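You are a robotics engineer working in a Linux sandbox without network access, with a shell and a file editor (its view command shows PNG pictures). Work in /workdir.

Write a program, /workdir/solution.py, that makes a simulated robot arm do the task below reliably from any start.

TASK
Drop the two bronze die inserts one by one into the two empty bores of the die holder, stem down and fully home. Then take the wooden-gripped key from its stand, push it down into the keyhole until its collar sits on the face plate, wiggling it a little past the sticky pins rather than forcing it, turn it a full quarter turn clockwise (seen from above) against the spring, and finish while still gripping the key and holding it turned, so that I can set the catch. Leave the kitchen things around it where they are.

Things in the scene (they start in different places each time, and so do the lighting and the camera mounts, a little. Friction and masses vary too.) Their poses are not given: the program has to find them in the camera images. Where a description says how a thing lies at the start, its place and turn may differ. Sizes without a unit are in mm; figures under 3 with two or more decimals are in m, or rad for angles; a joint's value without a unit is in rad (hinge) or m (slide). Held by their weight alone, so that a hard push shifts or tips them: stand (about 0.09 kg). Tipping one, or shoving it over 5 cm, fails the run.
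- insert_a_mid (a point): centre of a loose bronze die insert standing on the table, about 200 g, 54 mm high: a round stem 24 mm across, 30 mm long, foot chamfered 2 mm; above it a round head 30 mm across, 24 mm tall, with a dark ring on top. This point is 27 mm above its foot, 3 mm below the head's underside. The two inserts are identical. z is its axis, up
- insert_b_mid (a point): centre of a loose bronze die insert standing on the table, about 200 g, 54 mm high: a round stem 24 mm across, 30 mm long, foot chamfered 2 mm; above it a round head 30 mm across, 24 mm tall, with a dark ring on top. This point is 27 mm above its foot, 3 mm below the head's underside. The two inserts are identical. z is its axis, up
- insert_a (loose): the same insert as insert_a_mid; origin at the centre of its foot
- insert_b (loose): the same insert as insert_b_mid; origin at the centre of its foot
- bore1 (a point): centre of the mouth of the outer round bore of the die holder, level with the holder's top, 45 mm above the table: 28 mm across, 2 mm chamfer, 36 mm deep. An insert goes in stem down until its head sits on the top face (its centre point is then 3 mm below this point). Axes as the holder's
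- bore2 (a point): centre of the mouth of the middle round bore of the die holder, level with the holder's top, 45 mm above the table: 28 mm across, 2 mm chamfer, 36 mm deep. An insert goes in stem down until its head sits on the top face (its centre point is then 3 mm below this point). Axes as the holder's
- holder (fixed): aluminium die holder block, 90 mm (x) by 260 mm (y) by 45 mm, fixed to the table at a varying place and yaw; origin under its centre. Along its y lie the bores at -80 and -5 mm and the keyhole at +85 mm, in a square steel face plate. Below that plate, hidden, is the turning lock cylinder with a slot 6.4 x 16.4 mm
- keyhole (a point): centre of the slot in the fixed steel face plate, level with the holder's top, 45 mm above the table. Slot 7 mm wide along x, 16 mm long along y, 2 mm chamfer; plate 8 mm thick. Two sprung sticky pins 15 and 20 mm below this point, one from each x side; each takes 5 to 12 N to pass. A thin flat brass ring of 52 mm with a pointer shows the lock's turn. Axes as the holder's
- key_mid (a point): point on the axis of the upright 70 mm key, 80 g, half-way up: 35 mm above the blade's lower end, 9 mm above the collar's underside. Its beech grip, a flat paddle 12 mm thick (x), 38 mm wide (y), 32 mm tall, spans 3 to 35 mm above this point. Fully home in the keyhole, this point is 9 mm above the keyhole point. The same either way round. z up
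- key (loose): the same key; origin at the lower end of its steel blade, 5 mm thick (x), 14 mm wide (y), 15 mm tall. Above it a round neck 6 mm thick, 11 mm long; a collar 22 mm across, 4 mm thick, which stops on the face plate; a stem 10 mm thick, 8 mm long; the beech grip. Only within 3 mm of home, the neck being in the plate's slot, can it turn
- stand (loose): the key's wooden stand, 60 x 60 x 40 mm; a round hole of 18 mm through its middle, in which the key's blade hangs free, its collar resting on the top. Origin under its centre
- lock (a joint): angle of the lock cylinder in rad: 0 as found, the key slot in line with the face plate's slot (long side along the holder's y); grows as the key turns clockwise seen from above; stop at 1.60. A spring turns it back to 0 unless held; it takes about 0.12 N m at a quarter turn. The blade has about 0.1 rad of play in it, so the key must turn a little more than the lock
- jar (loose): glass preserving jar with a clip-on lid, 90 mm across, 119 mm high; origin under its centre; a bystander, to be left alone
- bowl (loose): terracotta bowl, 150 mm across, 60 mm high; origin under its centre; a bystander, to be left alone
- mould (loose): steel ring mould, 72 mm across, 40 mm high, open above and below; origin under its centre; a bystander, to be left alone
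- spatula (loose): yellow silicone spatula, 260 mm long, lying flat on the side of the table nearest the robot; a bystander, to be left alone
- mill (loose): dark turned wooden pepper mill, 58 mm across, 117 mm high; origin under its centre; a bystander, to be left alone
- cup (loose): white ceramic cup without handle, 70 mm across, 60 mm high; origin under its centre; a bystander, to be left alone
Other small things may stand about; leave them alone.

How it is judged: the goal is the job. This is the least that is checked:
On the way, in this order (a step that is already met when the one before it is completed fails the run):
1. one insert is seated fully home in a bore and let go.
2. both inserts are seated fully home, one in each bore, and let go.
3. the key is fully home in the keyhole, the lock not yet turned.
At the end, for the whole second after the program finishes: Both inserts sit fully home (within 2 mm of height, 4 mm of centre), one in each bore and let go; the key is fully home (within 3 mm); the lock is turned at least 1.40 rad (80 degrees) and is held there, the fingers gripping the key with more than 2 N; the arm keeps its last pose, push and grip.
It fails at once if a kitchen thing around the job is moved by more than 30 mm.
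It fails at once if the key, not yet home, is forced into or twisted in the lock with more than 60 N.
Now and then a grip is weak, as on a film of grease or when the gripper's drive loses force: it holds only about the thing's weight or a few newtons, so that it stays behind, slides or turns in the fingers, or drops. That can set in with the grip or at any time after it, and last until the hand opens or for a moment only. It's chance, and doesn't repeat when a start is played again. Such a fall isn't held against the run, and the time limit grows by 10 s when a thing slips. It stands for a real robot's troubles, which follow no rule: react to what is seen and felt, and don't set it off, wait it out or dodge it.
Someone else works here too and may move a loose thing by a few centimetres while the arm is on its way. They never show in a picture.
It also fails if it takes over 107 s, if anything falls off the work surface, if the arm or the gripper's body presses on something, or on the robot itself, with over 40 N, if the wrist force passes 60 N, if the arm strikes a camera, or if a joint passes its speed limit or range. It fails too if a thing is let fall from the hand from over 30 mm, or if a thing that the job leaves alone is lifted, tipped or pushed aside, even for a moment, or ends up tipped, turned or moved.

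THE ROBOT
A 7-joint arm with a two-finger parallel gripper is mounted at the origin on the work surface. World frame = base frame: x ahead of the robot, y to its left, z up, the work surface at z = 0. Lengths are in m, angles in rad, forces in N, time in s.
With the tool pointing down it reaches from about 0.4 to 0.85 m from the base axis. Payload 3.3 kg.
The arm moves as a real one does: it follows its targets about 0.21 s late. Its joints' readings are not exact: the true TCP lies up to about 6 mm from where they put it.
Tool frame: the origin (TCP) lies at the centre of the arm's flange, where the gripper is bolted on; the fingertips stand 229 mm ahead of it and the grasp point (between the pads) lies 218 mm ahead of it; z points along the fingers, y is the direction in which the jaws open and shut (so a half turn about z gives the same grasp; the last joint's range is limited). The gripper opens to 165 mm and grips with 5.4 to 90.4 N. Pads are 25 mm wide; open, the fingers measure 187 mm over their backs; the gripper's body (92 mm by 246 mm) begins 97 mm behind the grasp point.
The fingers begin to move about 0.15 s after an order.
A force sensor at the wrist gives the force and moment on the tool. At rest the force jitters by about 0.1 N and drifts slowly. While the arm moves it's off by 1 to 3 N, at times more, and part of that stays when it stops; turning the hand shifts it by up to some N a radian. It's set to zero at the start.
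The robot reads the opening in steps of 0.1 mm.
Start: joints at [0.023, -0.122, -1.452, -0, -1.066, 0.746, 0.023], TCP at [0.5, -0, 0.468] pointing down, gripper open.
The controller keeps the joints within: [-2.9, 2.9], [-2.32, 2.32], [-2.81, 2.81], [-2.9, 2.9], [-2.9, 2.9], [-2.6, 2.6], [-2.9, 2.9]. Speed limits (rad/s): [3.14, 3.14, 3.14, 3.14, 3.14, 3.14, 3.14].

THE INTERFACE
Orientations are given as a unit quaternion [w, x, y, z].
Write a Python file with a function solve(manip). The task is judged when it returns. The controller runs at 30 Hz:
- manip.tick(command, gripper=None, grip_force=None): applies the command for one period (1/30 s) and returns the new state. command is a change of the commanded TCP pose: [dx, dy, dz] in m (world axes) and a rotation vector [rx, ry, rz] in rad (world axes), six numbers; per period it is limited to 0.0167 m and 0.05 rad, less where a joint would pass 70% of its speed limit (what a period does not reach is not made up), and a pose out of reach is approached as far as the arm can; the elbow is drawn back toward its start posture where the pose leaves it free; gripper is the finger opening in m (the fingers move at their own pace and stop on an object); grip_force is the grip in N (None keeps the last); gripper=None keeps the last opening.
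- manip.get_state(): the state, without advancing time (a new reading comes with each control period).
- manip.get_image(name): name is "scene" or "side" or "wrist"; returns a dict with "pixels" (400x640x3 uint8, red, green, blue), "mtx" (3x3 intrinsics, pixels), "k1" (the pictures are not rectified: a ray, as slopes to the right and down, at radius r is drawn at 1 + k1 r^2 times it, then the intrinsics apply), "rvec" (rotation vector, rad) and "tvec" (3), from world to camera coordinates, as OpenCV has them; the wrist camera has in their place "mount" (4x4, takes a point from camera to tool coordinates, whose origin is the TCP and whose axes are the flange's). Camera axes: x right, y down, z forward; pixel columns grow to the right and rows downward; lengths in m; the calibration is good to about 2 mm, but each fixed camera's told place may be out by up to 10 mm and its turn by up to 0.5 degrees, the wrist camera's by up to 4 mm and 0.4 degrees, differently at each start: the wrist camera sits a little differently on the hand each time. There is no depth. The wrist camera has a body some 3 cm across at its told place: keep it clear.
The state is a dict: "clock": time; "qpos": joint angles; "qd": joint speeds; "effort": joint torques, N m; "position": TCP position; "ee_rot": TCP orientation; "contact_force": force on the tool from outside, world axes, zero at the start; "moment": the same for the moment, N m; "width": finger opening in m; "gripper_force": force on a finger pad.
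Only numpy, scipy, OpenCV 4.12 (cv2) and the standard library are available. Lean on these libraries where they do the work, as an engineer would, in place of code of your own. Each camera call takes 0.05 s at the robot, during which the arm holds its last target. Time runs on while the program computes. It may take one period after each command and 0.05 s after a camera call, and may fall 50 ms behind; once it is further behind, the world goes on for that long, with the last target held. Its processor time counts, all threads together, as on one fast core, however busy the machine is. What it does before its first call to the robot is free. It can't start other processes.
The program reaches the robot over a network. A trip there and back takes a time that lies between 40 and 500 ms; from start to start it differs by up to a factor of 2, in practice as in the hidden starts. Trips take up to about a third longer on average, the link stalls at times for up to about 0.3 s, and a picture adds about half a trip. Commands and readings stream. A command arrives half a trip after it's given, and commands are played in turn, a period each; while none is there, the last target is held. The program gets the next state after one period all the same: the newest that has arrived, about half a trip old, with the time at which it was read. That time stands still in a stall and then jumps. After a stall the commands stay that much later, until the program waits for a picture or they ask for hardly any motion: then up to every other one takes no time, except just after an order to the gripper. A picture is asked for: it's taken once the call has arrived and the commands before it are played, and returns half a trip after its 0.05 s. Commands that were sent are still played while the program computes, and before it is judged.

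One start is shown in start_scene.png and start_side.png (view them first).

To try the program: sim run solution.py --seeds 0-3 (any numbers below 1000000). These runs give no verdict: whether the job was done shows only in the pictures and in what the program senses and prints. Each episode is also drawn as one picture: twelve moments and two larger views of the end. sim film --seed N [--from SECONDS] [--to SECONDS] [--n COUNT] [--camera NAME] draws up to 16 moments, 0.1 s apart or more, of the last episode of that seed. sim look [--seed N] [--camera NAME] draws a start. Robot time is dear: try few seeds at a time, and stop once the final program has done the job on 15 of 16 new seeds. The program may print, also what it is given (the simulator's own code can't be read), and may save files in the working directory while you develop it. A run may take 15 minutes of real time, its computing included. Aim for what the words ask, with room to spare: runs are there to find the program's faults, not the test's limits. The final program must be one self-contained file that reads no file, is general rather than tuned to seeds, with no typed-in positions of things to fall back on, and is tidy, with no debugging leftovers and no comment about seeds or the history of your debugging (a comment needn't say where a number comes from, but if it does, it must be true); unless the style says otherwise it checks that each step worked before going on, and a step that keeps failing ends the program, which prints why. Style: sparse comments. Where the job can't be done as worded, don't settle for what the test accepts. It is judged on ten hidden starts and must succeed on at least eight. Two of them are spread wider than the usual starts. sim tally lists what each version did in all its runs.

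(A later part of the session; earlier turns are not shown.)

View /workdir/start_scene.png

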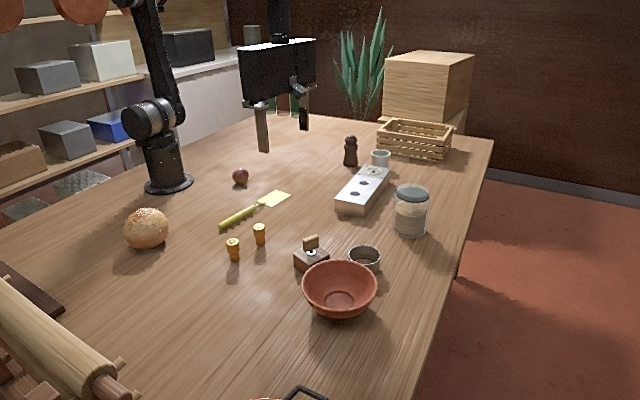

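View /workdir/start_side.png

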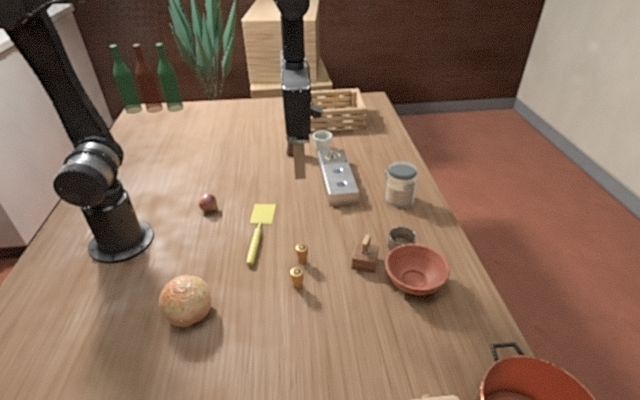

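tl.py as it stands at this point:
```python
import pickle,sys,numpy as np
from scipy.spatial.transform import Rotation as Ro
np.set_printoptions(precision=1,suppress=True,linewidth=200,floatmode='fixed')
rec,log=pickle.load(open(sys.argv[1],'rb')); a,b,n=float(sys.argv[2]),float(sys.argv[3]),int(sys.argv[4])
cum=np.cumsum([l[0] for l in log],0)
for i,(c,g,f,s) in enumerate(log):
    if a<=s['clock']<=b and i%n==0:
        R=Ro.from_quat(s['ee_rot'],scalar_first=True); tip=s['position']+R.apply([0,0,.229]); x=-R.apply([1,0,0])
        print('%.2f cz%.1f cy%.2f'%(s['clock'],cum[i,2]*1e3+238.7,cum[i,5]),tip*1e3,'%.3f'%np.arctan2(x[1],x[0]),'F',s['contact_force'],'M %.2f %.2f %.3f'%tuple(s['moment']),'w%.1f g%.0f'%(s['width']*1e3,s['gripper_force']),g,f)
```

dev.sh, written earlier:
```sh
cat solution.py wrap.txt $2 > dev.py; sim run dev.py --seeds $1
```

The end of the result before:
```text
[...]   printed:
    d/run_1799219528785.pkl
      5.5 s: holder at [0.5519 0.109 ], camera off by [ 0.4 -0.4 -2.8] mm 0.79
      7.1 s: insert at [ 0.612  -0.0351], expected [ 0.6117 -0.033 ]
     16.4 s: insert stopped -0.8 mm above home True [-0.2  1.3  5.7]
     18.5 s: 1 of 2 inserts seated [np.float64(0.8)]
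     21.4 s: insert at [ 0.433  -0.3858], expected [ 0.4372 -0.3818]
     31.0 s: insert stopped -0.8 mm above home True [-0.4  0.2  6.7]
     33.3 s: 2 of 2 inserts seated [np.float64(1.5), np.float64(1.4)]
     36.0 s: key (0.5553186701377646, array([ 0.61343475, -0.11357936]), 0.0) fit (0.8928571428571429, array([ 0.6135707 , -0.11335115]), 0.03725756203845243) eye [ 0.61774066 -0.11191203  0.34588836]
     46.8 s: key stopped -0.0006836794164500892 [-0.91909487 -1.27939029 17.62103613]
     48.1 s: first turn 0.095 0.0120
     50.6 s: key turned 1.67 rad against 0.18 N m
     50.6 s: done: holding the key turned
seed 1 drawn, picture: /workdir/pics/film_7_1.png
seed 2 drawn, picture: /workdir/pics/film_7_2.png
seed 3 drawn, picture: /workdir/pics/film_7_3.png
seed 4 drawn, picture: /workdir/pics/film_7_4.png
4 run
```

```bash
cd /workdir; sed -i "s/name = 'd\/run_%d.pkl' % int(time.time()\*1000)/import os; name = 'd\/run_%s.pkl' % os.urandom(3).hex()/" wrap.txt; sh dev.sh 5-12 | grep -v "first turn\|seated \[\|drawn" | cut -c1-220
```

```text
seed 5: ran (58.98 s, 0.54 s of it while the program computed)
  peaks (forces smoothed over 0.04 s; joint_speed as a share of its limit): {'wrist_N': 17.1, 'joint_speed': 0.57}
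  printed:
    d/run_0906d5.pkl
      7.3 s: holder at [0.5095 0.2273], camera off by [ 2.8  1.4 -1.3] mm 0.83
      9.6 s: insert at [ 0.5182 -0.1274], expected [ 0.5209 -0.1279]
     21.1 s: insert stopped -0.1 mm above home True [-0.  -0.3  6.5]
     26.0 s: insert at [ 0.4284 -0.3045], expected [ 0.4311 -0.305 ]
     36.4 s: insert stopped -0.1 mm above home True [0.1 0.3 4.7]
     41.4 s: key (0.7013432610018596, array([ 0.58042358, -0.06357915]), 0.10471975511965978) fit (0.75, array([ 0.5808971 , -0.06352198]), 0.14579696734918493) eye [ 0.58524928 -0.06573833  0.34485319]
     53.6 s: key stopped 6.081853542230786e-05 [-1.42126647 -3.6241143  16.55112608]
     57.6 s: key turned 1.67 rad against 0.21 N m
     57.6 s: done: holding the key turned
seed 6: ran (58.78 s, 0.34 s of it while the program computed)
  peaks (forces smoothed over 0.04 s; joint_speed as a share of its limit): {'wrist_N': 20.04, 'joint_speed': 0.49}
  printed:
    d/run_b64310.pkl
      7.6 s: holder at [0.5819 0.0634], camera off by [-0.8  1.3  3.5] mm 0.83
      9.8 s: insert at [ 0.4286 -0.219 ], expected [ 0.428  -0.2203]
     21.0 s: insert stopped 0.6 mm above home True [-0.3  0.1  3.9]
     25.2 s: insert at [ 0.6008 -0.2406], expected [ 0.6009 -0.2421]
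     35.2 s: insert stopped -0.0 mm above home True [-0.1  0.2  5.1]
     40.4 s: key (0.6900955187276897, array([ 0.66843397, -0.13557823]), 0.4188790204786391) fit (0.7976190476190477, array([ 0.66877182, -0.13618762]), 0.3921826087932925) eye [ 0.6727407 -0.1355899  0.3404366]
     53.3 s: key stopped -0.0003549682980775182 [-6.38328888 -0.98617992 18.74144326]
     57.3 s: key turned 1.67 rad against 0.14 N m
     57.3 s: done: holding the key turned
seed 7: ran (77.95 s, 0.38 s of it while the program computed)
  peaks (forces smoothed over 0.04 s; joint_speed as a share of its limit): {'wrist_N': 17.13, 'joint_speed': 0.54}
  printed:
    d/run_74e591.pkl
     17.0 s: holder at [0.6531 0.1442], camera off by [-0.4 -0.4  1.6] mm 0.81
     19.5 s: insert at [ 0.3891 -0.1599], expected [ 0.387  -0.1587]
     33.1 s: insert stopped 0.7 mm above home True [-0.3 -0.   5.1]
     38.0 s: insert at [ 0.345  -0.2566], expected [ 0.3434 -0.2562]
     51.9 s: insert stopped 0.2 mm above home True [-0.1 -0.   4.8]
     57.2 s: key (0.5111012497553302, array([ 0.51043193, -0.15657717]), 0.5235987755982988) fit (0.8214285714285714, array([ 0.51043279, -0.15650809]), 0.4685236429014079) eye [ 0.51348929 -0.15469329  0.3415397 ]
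     72.7 s: key stopped -0.000164986118260102 [-4.42781312 -0.61393935 16.67290284]
     76.5 s: key turned 1.67 rad against 0.18 N m
     76.5 s: done: holding the key turned
seed 8: ran (56.43 s, 0.28 s of it while the program computed)
  peaks (forces smoothed over 0.04 s; joint_speed as a share of its limit): {'wrist_N': 18.13, 'joint_speed': 0.56}; upsets: ['insert_a was moved 16 mm at 10.5 s']
  printed:
    d/run_3406b8.pkl
      7.4 s: holder at [0.5965 0.1214], camera off by [-1.4 -0.9  1.9] mm 0.88
      9.4 s: insert at [ 0.4278 -0.1304], expected [ 0.4257 -0.1294]
     19.9 s: insert stopped 0.6 mm above home True [-0.1  0.7  6.3]
     24.5 s: insert at [ 0.4628 -0.2919], expected [ 0.4524 -0.3045]
     34.4 s: insert stopped 0.3 mm above home True [-0.   0.5  5.5]
     39.1 s: key (0.641188748793823, array([ 0.54743206, -0.27357226]), 0.0) fit (0.9166666666666666, array([ 0.54704458, -0.27431131]), -0.05165802369411821) eye [ 0.54951804 -0.27349102  0.34187044]
     51.2 s: key stopped 5.771046090452536e-05 [-0.42578771 -0.24452067 16.91509231]
     55.0 s: key turned 1.67 rad against 0.21 N m
     55.0 s: done: holding the key turned
seed 9: ran (60.41 s, 0.46 s of it while the program computed)
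  peaks (forces smoothed over 0.04 s; joint_speed as a share of its limit): {'wrist_N': 16.38, 'joint_speed': 0.49}; upsets: ['insert_a was moved 22 mm at 23.9 s']
  printed:
    d/run_8d4ff7.pkl
      7.6 s: holder at [0.6098 0.0852], camera off by [0.5 1.8 2.9] mm 0.90
      9.4 s: insert at [ 0.4424 -0.1074], expected [ 0.4431 -0.1087]
     19.8 s: insert stopped 0.5 mm above home True [-0.1  0.1  3.5]
     24.8 s: insert at [ 0.4769 -0.3302], expected [ 0.4974 -0.3213]
     35.5 s: insert stopped 0.1 mm above home True [-1.   0.5  8.3]
     41.4 s: key (0.5693448335978987, array([ 0.64543386, -0.14457699]), 0.7330382858376184) fit (0.9523809523809523, array([ 0.64581019, -0.14378969]), 0.6766337932736447) eye [ 0.64860811 -0.14484225  0.34096322]
     54.8 s: key stopped -5.181822352987031e-05 [-1.69742698  1.23471945 15.00401038]
     58.9 s: key turned 1.67 rad against 0.14 N m
     58.9 s: done: holding the key turned
seed 10: ran (55.18 s, 0.36 s of it while the program computed)
  peaks (forces smoothed over 0.04 s; joint_speed as a share of its limit): {'wrist_N': 17.74, 'joint_speed': 0.41}
  printed:
    d/run_7d3e85.pkl
      7.6 s: holder at [0.5176 0.1853], camera off by [-2.2 -3.1 -1.8] mm 0.79
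      9.5 s: insert at [ 0.4342 -0.0669], expected [ 0.4317 -0.063 ]
     18.8 s: insert stopped 0.6 mm above home True [-0.5 -0.   5.6]
     23.6 s: insert at [ 0.4487 -0.3407], expected [ 0.4476 -0.3357]
     34.0 s: insert stopped 0.0 mm above home True [-0.3  0.   5. ]
     37.9 s: key (0.6782907073132945, array([ 0.68741871, -0.11058097]), 0.9424777960769379) fit (0.9285714285714286, array([ 0.68696903, -0.11078106]), 0.9895599691923215) eye [ 0.68237421 -0.11299036  0.34589626]
     50.0 s: key stopped -0.00045633673566899957 [-2.17395743 -2.29514975 17.49910213]
     53.8 s: key turned 1.67 rad against 0.18 N m
     53.8 s: done: holding the key turned
seed 11: ran (75.08 s, 0.49 s of it while the program computed)
  peaks (forces smoothed over 0.04 s; joint_speed as a share of its limit): {'wrist_N': 25.94, 'joint_speed': 0.53}
  printed:
    d/run_2283dd.pkl
      7.6 s: holder at [0.5254 0.1906], camera off by [-3.   2.5 -0.8] mm 0.82
     10.2 s: insert at [ 0.5299 -0.2139], expected [ 0.5268 -0.2164]
     24.2 s: insert stopped -0.0 mm above home True [-0.5  0.4  5.9]
     29.0 s: insert at [ 0.4295 -0.2369], expected [ 0.4261 -0.2395]
     39.4 s: insert stopped 0.2 mm above home True [-0.2  0.2  4.8]
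     44.7 s: key (0.6761916392983642, array([ 0.5724408 , -0.29657663]), 0.10471975511965978) fit (0.7142857142857143, array([ 0.57279  , -0.2970464]), 0.12220829323265446) eye [ 0.57048509 -0.29684233  0.34468497]
     58.4 s: key stopped -5.111722900408289e-06 [-1.44157747 -0.57218492 18.21058252]
     62.3 s: key turned 1.67 rad against 0.15 N m
     62.3 s: the key is not home or has slipped; gripping it anew
     73.6 s: key turned 1.66 rad against 0.20 N m
     73.6 s: done: holding the key turned
seed 12: ran (70.14 s, 0.34 s of it while the program computed)
  peaks (forces smoothed over 0.04 s; joint_speed as a share of its limit): {'wrist_N': 20.4, 'joint_speed': 0.5}
  printed:
    d/run_81f404.pkl
      7.6 s: holder at [0.5546 0.279 ], camera off by [2.  0.1 3.2] mm 0.87
      9.7 s: insert at [0.4338 0.0021], expected [0.4349 0.0048]
     22.7 s: insert stopped 0.4 mm above home True [-1.1 -0.1  5.7]
     27.5 s: insert at [ 0.5131 -0.2173], expected [ 0.5146 -0.2177]
     37.7 s: insert stopped 0.1 mm above home True [-1.1 -0.5  8.1]
     42.8 s: key (0.5851639608876116, array([ 0.61143413, -0.20457974]), -0.20943951023931956) fit (0.8214285714285714, array([ 0.6117262, -0.2043677]), -0.1906293385423819) eye [ 0.61661323 -0.20472105  0.34057579]
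     56.2 s: key stopped 0.02530614708658155 [-2.00788909 -1.48718881 18.75722614]
     59.5 s: key stopped 0.025783299824723743 [-1.88388323 -1.57818543 17.79957318]
     64.8 s: key stopped 6.702773272637685e-06 [-7.0075534  -4.62825068 18.08773386]
     68.7 s: key turned 1.67 rad against 0.20 N m
     68.7 s: done: holding the key turned
8 run
```

```bash
cd /workdir; cat > weak.py <<'E'
import pickle,sys,numpy as np
from scipy.spatial.transform import Rotation as Ro
np.set_printoptions(precision=0,suppress=True,linewidth=200)
for fn in sys.argv[1:]:
    rec,log=pickle.load(open(fn,'rb')); held=False; w0=None; n=0; t0=0
    for i,(c,g,f,s) in enumerate(log):
        tip=s['position']+Ro.from_quat(s['ee_rot'],scalar_first=True).apply([0,0,.229])
        if g==0 and s['gripper_force']>12 and not held and s['width']>.008: held=True; n+=1; t0=s['clock']
        weak=held and g==0 and s['gripper_force']<10
        if weak and w0 is None: w0=(s['clock'],tip*1e3,[]); 
        if weak: w0[2].append(s['gripper_force'])
        if not weak and w0: print('  weak %.1f-%.1f (grip at %.1f)'%(w0[0],s['clock'],t0),w0[1],'g=%.1f'%np.median(w0[2]),'w',s['width'],g); w0=None
        if g!=0: held=False
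    print(fn,n,'grips')
E
python3 weak.py $(ls -tr d/run_*.pkl)
python3 - <<'E'
import pickle,numpy as np
for f,t,p in (('3406b8',10.5,(.4524,-.3045)),('8d4ff7',23.9,(.4974,-.3213))):
    rec,log=pickle.load(open(f'/workdir/d/run_{f}.pkl','rb'))
    for c,g,_,s in log[::3]:
        if abs(s['clock']-t)<.5: q=s['position']-[0,0,.218]; print(f,round(s['clock'],2),q.round(3),np.linalg.norm(q-[*p,.027]).round(3),np.linalg.norm(q[:2]-p).round(3))
E
python3 tl.py d/run_81f404.pkl 52.5 65 6
```

```text
  weak 46.7-47.2 (grip at 46.5) [ 607. -354.   62.] g=2.0 w 0.004104 0.045
  weak 54.7-55.2 (grip at 54.5) [ 605. -352.   62.] g=6.1 w 0.00324 0.045
d/run_1799218940925.pkl 5 grips
d/run_1799219528785.pkl 3 grips
d/run_1799219528797.pkl 3 grips
d/run_1799219528783.pkl 3 grips
d/run_b64310.pkl 3 grips
d/run_3406b8.pkl 3 grips
d/run_0906d5.pkl 3 grips
d/run_74e591.pkl 3 grips
d/run_7d3e85.pkl 3 grips
d/run_8d4ff7.pkl 3 grips
d/run_81f404.pkl 4 grips
  weak 14.4-15.2 (grip at 14.1) [ 530. -215.   37.] g=8.5 w 0.028512 0.0
  weak 60.2-64.5 (grip at 49.3) [550. 272.  66.] g=9.7 w 0.011988 0.045
d/run_2283dd.pkl 5 grips
3406b8 10.07 [ 0.391 -0.131  0.126] 0.209 0.184
3406b8 10.17 [ 0.407 -0.131  0.12 ] 0.202 0.179
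3406b8 10.28 [ 0.419 -0.131  0.114] 0.198 0.177
3406b8 10.38 [ 0.424 -0.13   0.109] 0.195 0.177
3406b8 10.47 [ 0.427 -0.13   0.104] 0.192 0.176
3406b8 10.57 [ 0.428 -0.131  0.094] 0.188 0.176
3406b8 10.67 [ 0.428 -0.13   0.083] 0.184 0.176
3406b8 10.77 [ 0.428 -0.13   0.077] 0.183 0.176
3406b8 10.87 [ 0.428 -0.13   0.074] 0.182 0.176
3406b8 10.97 [ 0.428 -0.13   0.073] 0.182 0.176
8d4ff7 23.47 [ 0.506 -0.058  0.146] 0.289 0.263
8d4ff7 23.57 [ 0.497 -0.088  0.146] 0.262 0.233
8d4ff7 23.67 [ 0.487 -0.12   0.146] 0.235 0.202
8d4ff7 23.75 [ 0.478 -0.146  0.146] 0.213 0.176
8d4ff7 23.87 [ 0.465 -0.183  0.146] 0.185 0.142
8d4ff7 23.96 [ 0.455 -0.211  0.146] 0.167 0.118
8d4ff7 24.06 [ 0.444 -0.24   0.145] 0.153 0.097
8d4ff7 24.17 [ 0.435 -0.267  0.145] 0.144 0.083
8d4ff7 24.27 [ 0.428 -0.288  0.145] 0.141 0.077
8d4ff7 24.37 [ 0.423 -0.304  0.145] 0.141 0.077
52.67 cz155.1 cy1.39 [570.4 323.0 155.5] 1.390 F [-0.8 -0.4  0.3] M 0.08 0.02 -0.012 w11.8 g60 0.0 60.0
52.86 cz140.6 cy1.39 [569.9 349.2 155.3] 1.388 F [ 1.1  0.9 -0.0] M 0.09 0.01 -0.012 w11.8 g60 0.0 60.0
53.06 cz109.0 cy1.39 [569.8 359.5 152.7] 1.386 F [ 0.4 -0.3 -0.7] M 0.02 0.04 0.001 w11.8 g60 0.0 60.0
53.27 cz99.1 cy1.39 [571.8 362.7 132.4] 1.385 F [ 1.1  0.4 -0.9] M 0.05 -0.06 -0.007 w11.8 g60 0.0 60.0
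53.47 cz99.1 cy1.39 [569.9 362.0 107.6] 1.385 F [ 0.1 -0.1 -1.8] M 0.00 0.02 -0.008 w11.8 g60 0.0 60.0
53.66 cz99.1 cy1.39 [570.2 362.5 101.0] 1.385 F [-0.0 -0.5 -0.8] M 0.01 0.00 -0.001 w11.8 g60 0.0 60.0
53.87 cz99.1 cy1.39 [570.3 362.6  99.8] 1.386 F [ 0.4 -0.2 -0.5] M 0.00 0.02 -0.003 w11.8 g60 0.0 60.0
54.06 cz97.5 cy1.39 [570.2 362.6  99.4] 1.386 F [ 0.3 -0.3 -0.6] M -0.00 0.02 -0.002 w11.8 g60 0.0 60.0
54.26 cz94.3 cy1.39 [570.1 362.5  98.9] 1.386 F [ 0.5 -0.3 -0.7] M -0.00 0.01 -0.008 w11.8 g60 0.0 60.0
54.46 cz91.1 cy1.39 [570.1 362.5  96.5] 1.386 F [-0.1 -0.5 -0.8] M 0.00 0.00 -0.004 w11.8 g60 0.0 60.0
54.67 cz88.0 cy1.39 [570.0 362.4  93.3] 1.386 F [ 0.2 -0.5 -0.6] M 0.01 0.00 -0.008 w11.8 g60 0.0 60.0
54.87 cz87.5 cy1.41 [570.1 362.4  92.7] 1.386 F [-1.3 -1.0 11.5] M -0.10 0.39 -0.010 w11.8 g60 0.0 60.0
55.06 cz87.7 cy1.43 [570.2 362.5  92.4] 1.392 F [-2.1 -1.8 18.3] M -0.34 0.72 -0.015 w11.8 g60 0.0 60.0
55.27 cz88.1 cy1.37 [570.3 362.5  92.3] 1.415 F [-2.2 -1.9 18.8] M -0.36 0.73 -0.024 w11.8 g60 0.0 60.0
55.47 cz88.5 cy1.34 [570.3 362.5  92.3] 1.404 F [-2.2 -2.2 18.9] M -0.40 0.82 -0.015 w11.8 g60 0.0 60.0
55.67 cz88.9 cy1.40 [570.2 362.5  92.3] 1.365 F [-2.7 -1.7 19.1] M -0.49 0.93 0.014 w11.8 g60 0.0 60.0
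55.85 cz89.3 cy1.43 [570.2 362.5  92.3] 1.369 F [-3.1 -2.2 19.2] M -0.50 0.89 0.002 w11.8 g60 0.0 60.0
56.07 cz89.7 cy1.38 [570.3 362.6  92.3] 1.408 F [-1.9 -1.7 19.1] M -0.44 0.77 0.000 w11.8 g60 0.0 60.0
56.26 cz93.4 cy1.39 [570.3 362.6  92.3] 1.409 F [-2.3 -1.9 18.6] M -0.43 0.77 -0.004 w11.8 g60 0.0 60.0
56.47 cz99.1 cy1.39 [570.2 362.5  92.4] 1.393 F [-1.7 -1.2 13.8] M -0.29 0.58 -0.007 w11.8 g60 0.0 60.0
56.67 cz99.1 cy1.39 [570.0 362.4  93.1] 1.386 F [ 1.1  0.6 -0.4] M 0.06 -0.10 -0.000 w11.8 g60 0.0 60.0
56.86 cz99.1 cy1.39 [567.2 361.1  95.1] 1.384 F [ 0.0 -0.6 -0.3] M -0.01 0.02 0.004 w11.8 g60 0.0 60.0
57.06 cz99.1 cy1.39 [567.6 362.3  97.8] 1.385 F [ 0.1 -0.1 -0.5] M -0.00 -0.00 0.001 w11.8 g60 0.0 60.0
57.27 cz99.1 cy1.39 [567.5 362.9  98.9] 1.385 F [-0.2 -0.1 -0.7] M -0.00 -0.00 -0.005 w11.8 g60 0.0 60.0
57.46 cz95.9 cy1.39 [567.3 363.0  99.1] 1.386 F [ 0.3 -0.4 -0.8] M 0.01 0.00 -0.009 w11.8 g60 0.0 60.0
57.66 cz92.8 cy1.39 [567.2 363.1  99.1] 1.386 F [ 0.3 -0.5 -0.7] M -0.01 0.00 -0.009 w11.8 g60 0.0 60.0
57.86 cz91.6 cy1.39 [567.6 363.4  97.6] 1.386 F [-0.1 -0.6 -1.0] M 0.00 0.02 -0.009 w11.8 g60 0.0 60.0
58.07 cz89.2 cy1.39 [567.5 363.2  94.9] 1.386 F [ 0.1 -0.1 -0.3] M -0.00 0.02 -0.001 w11.8 g60 0.0 60.0
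58.27 cz87.2 cy1.40 [567.3 363.1  93.0] 1.386 F [ 0.1 -0.0  6.2] M 0.01 0.01 -0.003 w11.8 g60 0.0 60.0
58.47 cz87.3 cy1.40 [567.4 363.2  92.8] 1.388 F [-1.8 -1.1 15.6] M -0.30 0.53 -0.017 w11.8 g60 0.0 60.0
58.67 cz87.7 cy1.34 [567.5 363.2  92.8] 1.407 F [-2.0 -1.8 16.8] M -0.40 0.69 -0.033 w11.8 g60 0.0 60.0
58.87 cz88.1 cy1.36 [567.4 363.2  92.8] 1.382 F [-2.4 -1.7 17.0] M -0.43 0.74 0.047 w11.8 g60 0.0 60.0
59.06 cz88.5 cy1.42 [567.4 363.2  92.8] 1.360 F [-2.1 -2.0 17.2] M -0.50 0.73 0.021 w11.8 g60 0.0 60.0
59.25 cz88.9 cy1.41 [567.4 363.2  92.8] 1.387 F [-1.8 -2.2 18.4] M -0.44 0.67 -0.013 w11.8 g60 0.0 60.0
59.46 cz89.2 cy1.37 [567.4 363.2  92.8] 1.414 F [-1.7 -1.7 17.9] M -0.40 0.64 -0.040 w11.8 g60 0.0 60.0
59.67 cz97.2 cy1.39 [567.4 363.2  92.8] 1.391 F [-1.9 -1.6 18.0] M -0.42 0.69 -0.018 w11.8 g60 0.0 60.0
59.87 cz99.1 cy1.39 [567.4 363.2  93.0] 1.386 F [ 0.2 -0.3  7.1] M -0.08 0.14 -0.002 w11.8 g60 0.0 60.0
60.07 cz99.1 cy1.39 [566.8 362.9  95.3] 1.387 F [ 0.3 -0.5 -0.3] M 0.01 0.03 -0.016 w11.8 g60 0.0 60.0
60.26 cz99.1 cy1.39 [571.4 363.6  97.9] 1.388 F [ 1.2  0.5 -0.4] M 0.07 -0.13 -0.009 w11.8 g60 0.0 60.0
60.46 cz99.1 cy1.39 [573.1 361.2  98.7] 1.384 F [ 0.2 -0.1 -0.8] M 0.00 -0.00 -0.012 w11.8 g60 0.0 60.0
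60.66 cz99.1 cy1.39 [573.4 360.9  98.9] 1.383 F [ 0.4 -0.4 -1.0] M 0.01 0.01 -0.010 w11.8 g60 0.0 60.0
60.87 cz98.6 cy1.39 [573.0 361.4  99.0] 1.384 F [ 0.2 -0.5 -0.8] M 0.01 0.01 -0.015 w11.8 g60 0.0 60.0
61.07 cz95.4 cy1.39 [572.9 361.7  99.1] 1.385 F [ 0.0 -0.2 -0.5] M 0.00 0.01 -0.004 w11.8 g60 0.0 60.0
61.27 cz92.7 cy1.39 [573.3 362.2  98.7] 1.385 F [-0.1 -0.3 -0.6] M 0.01 0.01 -0.010 w11.8 g60 0.0 60.0
61.46 cz90.8 cy1.39 [573.8 362.6  96.1] 1.386 F [ 0.1  0.0 -0.7] M -0.01 0.02 0.001 w11.8 g60 0.0 60.0
61.67 cz87.6 cy1.39 [573.2 362.2  92.9] 1.386 F [ 0.2 -0.1  1.3] M 0.02 0.04 -0.013 w11.8 g60 0.0 60.0
61.87 cz87.1 cy1.43 [573.3 362.1  92.2] 1.386 F [-0.3 -1.0  9.7] M -0.03 0.19 -0.012 w11.8 g60 0.0 60.0
62.07 cz85.5 cy1.39 [572.0 361.2  87.3] 1.400 F [ 0.2 -0.5 -1.3] M -0.01 0.02 0.002 w11.8 g60 0.0 60.0
62.27 cz82.3 cy1.38 [572.5 361.4  86.4] 1.412 F [ 0.0 -0.9 -0.5] M -0.08 0.07 -0.003 w11.8 g60 0.0 60.0
62.47 cz79.1 cy1.39 [573.1 361.2  84.3] 1.385 F [-0.4 -0.2 -0.6] M -0.00 0.15 0.005 w11.8 g60 0.0 60.0
62.67 cz76.2 cy1.39 [572.9 361.3  81.3] 1.386 F [-0.8 -0.8  1.1] M -0.09 0.32 -0.003 w11.8 g60 0.0 60.0
62.86 cz75.6 cy1.40 [571.9 361.5  78.7] 1.386 F [-1.7 -1.2  1.8] M -0.41 0.62 -0.003 w11.8 g60 0.0 60.0
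63.07 cz72.9 cy1.34 [571.9 361.6  76.1] 1.391 F [-3.1 -2.0  1.9] M -0.50 0.77 -0.007 w11.8 g60 0.0 60.0
63.27 cz72.0 cy1.36 [572.7 361.4  75.1] 1.389 F [-3.4 -2.6  2.5] M -0.57 0.87 -0.003 w11.8 g60 0.0 60.0
63.47 cz70.4 cy1.42 [572.9 361.4  73.6] 1.357 F [-3.3 -2.5  4.7] M -0.63 1.09 0.003 w11.8 g60 0.0 60.0
63.67 cz69.0 cy1.41 [572.9 361.5  72.0] 1.372 F [-3.4 -2.2  3.7] M -0.63 0.97 -0.010 w11.8 g60 0.0 60.0
63.87 cz67.5 cy1.35 [572.9 361.6  70.7] 1.409 F [-3.1 -2.4  4.2] M -0.66 1.05 -0.011 w11.8 g60 0.0 60.0
64.07 cz66.1 cy1.35 [572.9 361.6  69.1] 1.404 F [-4.2 -2.9  4.4] M -0.74 1.21 -0.010 w11.8 g60 0.0 60.0
64.27 cz64.7 cy1.40 [572.9 361.6  67.8] 1.364 F [-4.3 -3.4  5.2] M -0.74 1.20 0.004 w11.8 g60 0.0 60.0
64.46 cz63.6 cy1.39 [572.8 361.6  67.1] 1.363 F [-5.2 -3.9 11.6] M -0.91 1.40 -0.050 w11.8 g60 0.0 60.0
64.65 cz63.4 cy1.39 [572.9 361.6  67.0] 1.385 F [-6.3 -4.1 15.2] M -1.07 1.68 -0.080 w11.8 g60 0.0 60.0
64.86 cz63.8 cy1.39 [572.9 361.6  67.0] 1.385 F [-7.0 -4.6 18.0] M -1.18 1.88 -0.059 w11.8 g60 0.0 60.0
```

```bash
cd /workdir; cat > t2.py <<'E'
import pickle,sys
exec(open('solution.py').read())
np.set_printoptions(precision=1,suppress=True,linewidth=200,floatmode='fixed')
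tiles=[]
for fn in sys.argv[1:]:
    rec,log=pickle.load(open(fn,'rb'))
    V=[View(im,s) for n,im,s in rec]
    c=next(i for i,v in enumerate(V) if abs(v.tool_R[1,0])>.8)
    H=next(h for h in map(find_holder,V[:c]) if h and h.score>.5)
    H,corr=calibrate([V[c+1],V[c]],H); kh=H.xy+rot2(H.yaw)@[0,.085]
    out=[]
    for v in V[c:]:
        v.correct(corr)
        ring=(*circle_outline((0,0),0.025,48), lambda c: warmth(c) - warmth(c).mean(1, keepdims=True))
        r=fit_outline(v,Found(0,kh,0),.045,[ring],(.004,.003),False)
        if r.score>.6: out.append((r.xy-kh)*1e3)
    print(fn,kh*1e3,corr*1e3,*out)
    # lateral load while inside the slot
    tip=np.array([s['position']+tool_rotation(s).apply([0,0,.229]) for *_,s in log]); M=np.array([s['moment'] for *_,s in log]);F=np.array([s['contact_force'] for *_,s in log])
    near=np.linalg.norm(tip[:,:2]-kh,axis=1)<.006
    z=near&(tip[:,2]>.095)&(tip[:,2]<.1); a=near&(tip[:,2]>.069)&(tip[:,2]<.076)
    dM=np.median(M[a],0)-np.median(M[z],0); print('    lat',np.array([-dM[1],dM[0]])/.27,'Fz %.1f'%(np.median(F[a,2])-np.median(F[z,2])),(np.median(tip[a,:2],0)-kh)*1e3)
    v=V[-1]; K=find_keys(v,v.eye[:2])[0]; K=fit_paddle(v,K)
    g=v.grid(.083,.0002,K.xy,.032); im=v.sample(g,.083)[0][:,:,::-1].astype(np.uint8).copy()
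    cv2.polylines(im,[(box_corners(PADDLE,K.yaw)/.0002+160).astype(np.int32)],True,(0,255,0),1); tiles.append(im)
while len(tiles)%6: tiles.append(tiles[0]*0)
cv2.imwrite('d/m1.png',np.vstack([np.hstack(tiles[i:i+6]) for i in range(0,len(tiles),6)]))
E
python3 t2.py $(ls -tr d/run_*.pkl)
```

View /workdir/d/m1.png

```text
d/run_1799218940925.pkl [524.5 297.5] [-2.4 -0.3  0.9] [ 0.3 -0.4] [ 0.2 -0.3] [-1.5  0.2] [-0.5  1.3]
    lat [-0.1 -0.0] Fz 2.6 [ 0.3 -0.1]
d/run_1799219528785.pkl [571.6 190.9] [ 1.2 -0.3 -2.8] [ 0.2 -0.4] [-0.0 -0.3] [-0.5  0.8] [-2.2  1.9] [-1.6  1.5]
    lat [ 0.0 -0.0] Fz 2.8 [0.4 0.8]
d/run_1799219528797.pkl [458.2 335.4] [-2.0 -2.6  1.7] [-0.3  0.0] [-0.5  0.0] [-2.2  0.3] [-1.5  0.2]
    lat [1.4 0.0] Fz 2.9 [ 0.6 -0.4]
d/run_1799219528783.pkl [651.7 246.2] [-3.2  1.0 -0.0] [ 0.2 -0.3] [-0.0 -0.2] [-2.0 -0.0] [-0.9  0.4]
    lat [ 0.1 -0.0] Fz 2.2 [ 0.6 -0.7]
d/run_b64310.pkl [587.5 148.2] [-0.8  1.3  3.5] [ 0.4 -0.3] [ 0.5 -0.2] [-1.2  0.5] [-0.8  0.6]
    lat [-1.2 -0.0] Fz 2.9 [ 0.4 -0.3]
d/run_3406b8.pkl [581.4 205.1] [-1.4 -0.9  1.9] [ 0.3 -0.3] [ 0.2 -0.1] [-1.1  0.0] [-0.9  0.3]
    lat [-0.7 -0.1] Fz 2.9 [ 0.6 -0.4]
d/run_0906d5.pkl [519.9 311.6] [ 2.8  1.4 -1.3] [-0.1 -0.5] [-0.2 -0.2] [-0.9 -0.2] [-2.6  1.7] [-0.2  0.5]
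    lat [ 0.2 -0.0] Fz 1.8 [ 0.7 -1.0]
d/run_74e591.pkl [666.0 228.2] [-0.4 -0.4  1.6] [ 0.4 -0.5] [ 0.1 -0.3] [-1.9  0.4] [-1.5  0.5]
    lat [-0.3 -0.0] Fz 3.1 [ 0.6 -1.0]
d/run_7d3e85.pkl [534.1 268.2] [-1.8 -3.1 -1.8] [ 0.4 -0.6] [-0.0 -0.3] [-0.3  0.3] [-1.4  0.6] [-1.2  1.4]
    lat [-0.3 -0.1] Fz 2.1 [ 0.9 -0.0]
d/run_8d4ff7.pkl [595.0 168.9] [0.5 1.8 2.9] [ 0.1 -0.2] [-0.2 -0.3] [-2.6 -0.5] [-0.6  0.4] [-3.3  0.8] [-0.6  0.4]
    lat [0.6 0.1] Fz 1.7 [ 0.6 -0.5]
d/run_81f404.pkl [570.3 362.6] [2.0 0.1 3.2] [-0.2 -0.2] [-0.5 -0.1] [-1.7 -0.0] [-1.0  0.4]
    lat [-3.7 -2.3] Fz 4.6 [ 2.6 -1.1]
d/run_2283dd.pkl [548.8 272.3] [-3.0  2.5 -0.8] [ 0.1 -0.5] [-0.0 -0.2] [-1.0  0.1] [-1.6  0.6]
    lat [-0.1 -0.3] Fz 11.5 [ 0.6 -0.3]
```

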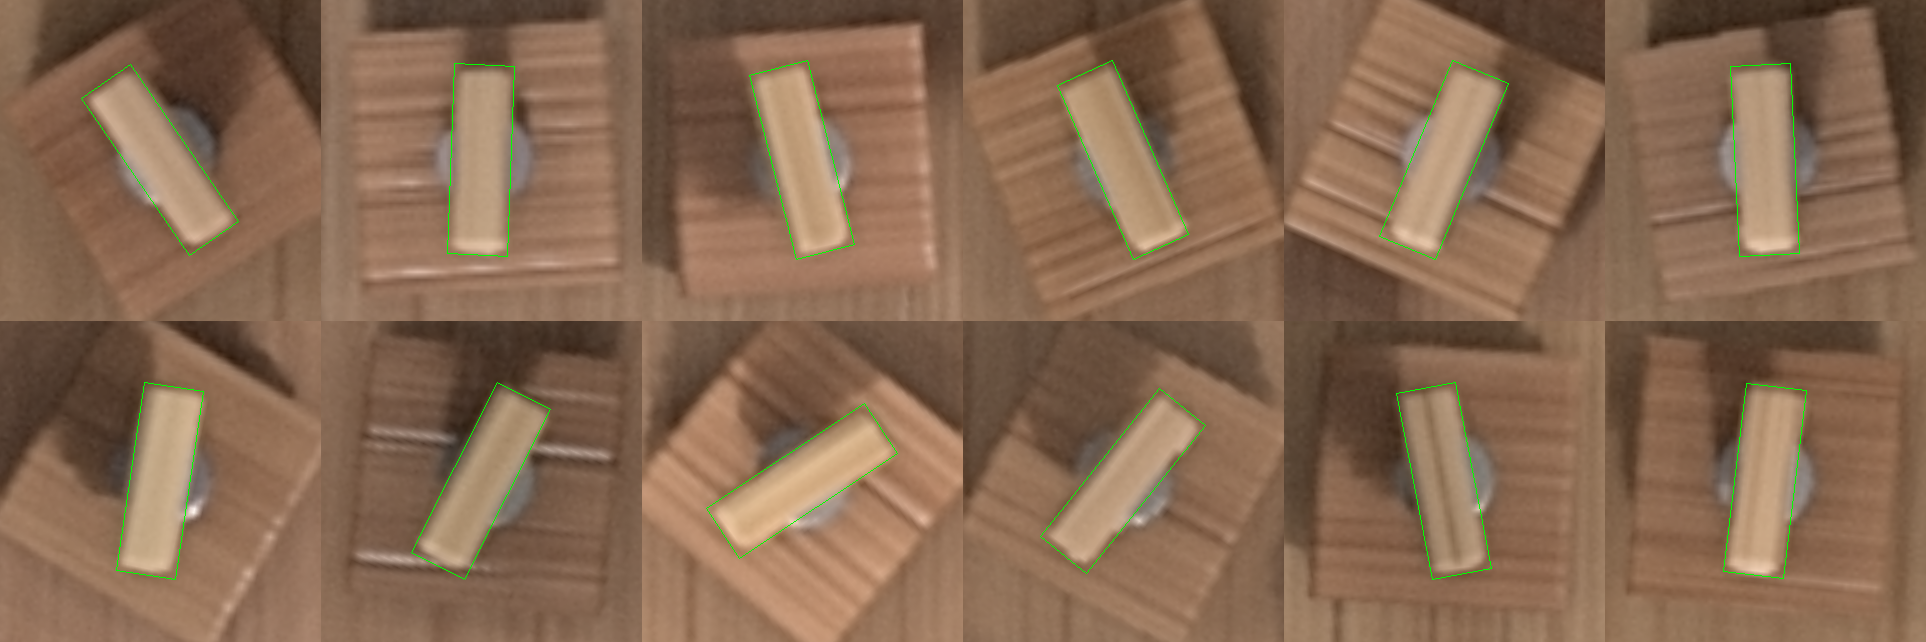

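```bash
cd /workdir; cat > ex1.txt <<'E'

def _solve(manip):
    job=Job(manip); job.survey(); arm=job.arm; kh=job.on_holder(KEYHOLE_Y)
    ring=(*circle_outline((0,0),0.025,48), lambda c: warmth(c) - warmth(c).mean(1, keepdims=True))
    def meas(tag):
        for k in range(2):
            v=arm.look(); r=fit_outline(v,Found(0,kh,0),.045,[ring],(.004,.003),False)
            print(tag,((r.xy-kh)*1e3).round(2),round(r.score,2),np.abs(arm.state['qd']).max().round(4))
    meas('cal')
    P=at(kh-[.079,0],TRAVEL)
    for d in ([.06,0,0],[-.06,0,0],[0,.06,0],[0,-.06,0],[0,0,.04],[0,0,-.03],[.01,0,0],[-.01,0,0]):
        arm.move(P+d,0.); arm.wait(.2); arm.move(P); meas(str(d))
    arm.move(at(kh-[.079,.125],TRAVEL)); meas('side')
    arm.move(at(kh-[0,.079],TRAVEL),1.57); meas('yaw90')
    arm.move(arm.tip+[0,0,.04]);arm.move(arm.tip-[0,0,.04]); meas('yaw90 down')
E
sh dev.sh 12 ex1.txt
```

```text
seed 12: ran (35.03 s, 0.42 s of it while the program computed)
  peaks (forces smoothed over 0.04 s; joint_speed as a share of its limit): {'wrist_N': 2.41, 'joint_speed': 0.41}
  printed:
    d/run_386a85.pkl
      7.7 s: holder at [0.5544 0.2795], camera off by [2.1 0.5 3.1] mm 0.88
    cal [-0.35  0.13] 0.96 0.0012
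    cal [-0.39  0.08] 0.96 0.0013
    [0.06, 0, 0] [-1.18 -0.95] 0.94 0.0122
    [0.06, 0, 0] [-0.65 -0.48] 0.92 0.0007
    [-0.06, 0, 0] [-0.42  0.14] 0.9 0.0101
    [-0.06, 0, 0] [-0.63 -0.46] 0.94 0.0007
    [0, 0.06, 0] [-1.23 -0.45] 0.96 0.0082
    [0, 0.06, 0] [-0.65 -0.49] 0.96 0.0006
    [0, -0.06, 0] [-0.21 -0.61] 0.92 0.0107
    [0, -0.06, 0] [-0.6  -0.51] 0.96 0.0006
    [0, 0, 0.04] [-0.54 -0.43] 0.96 0.007
    [0, 0, 0.04] [-0.65 -0.47] 0.96 0.0007
    [0, 0, -0.03] [-0.75 -0.67] 0.94 0.006
    [0, 0, -0.03] [-0.63 -0.46] 0.92 0.0011
    [0.01, 0, 0] [-0.31 -0.19] 0.92 0.0139
    [0.01, 0, 0] [-0.46 -0.76] 0.9 0.004
    [-0.01, 0, 0] [-0.05 -1.31] 0.94 0.0095
    [-0.01, 0, 0] [-0.82 -0.28] 0.9 0.0039
    side [-1.19 -0.03] 0.85 0.0085
    side [-0.71  0.55] 0.85 0.0009
    yaw90 [-1.22 -2.95] 0.94 0.0246
    yaw90 [-0.96 -3.55] 0.88 0.0012
    yaw90 down [-0.79 -3.4 ] 0.94 0.0071
    yaw90 down [-0.99 -3.54] 0.9 0.0005
seed 12 drawn, picture: /workdir/pics/film_16_12.png
1 run
```

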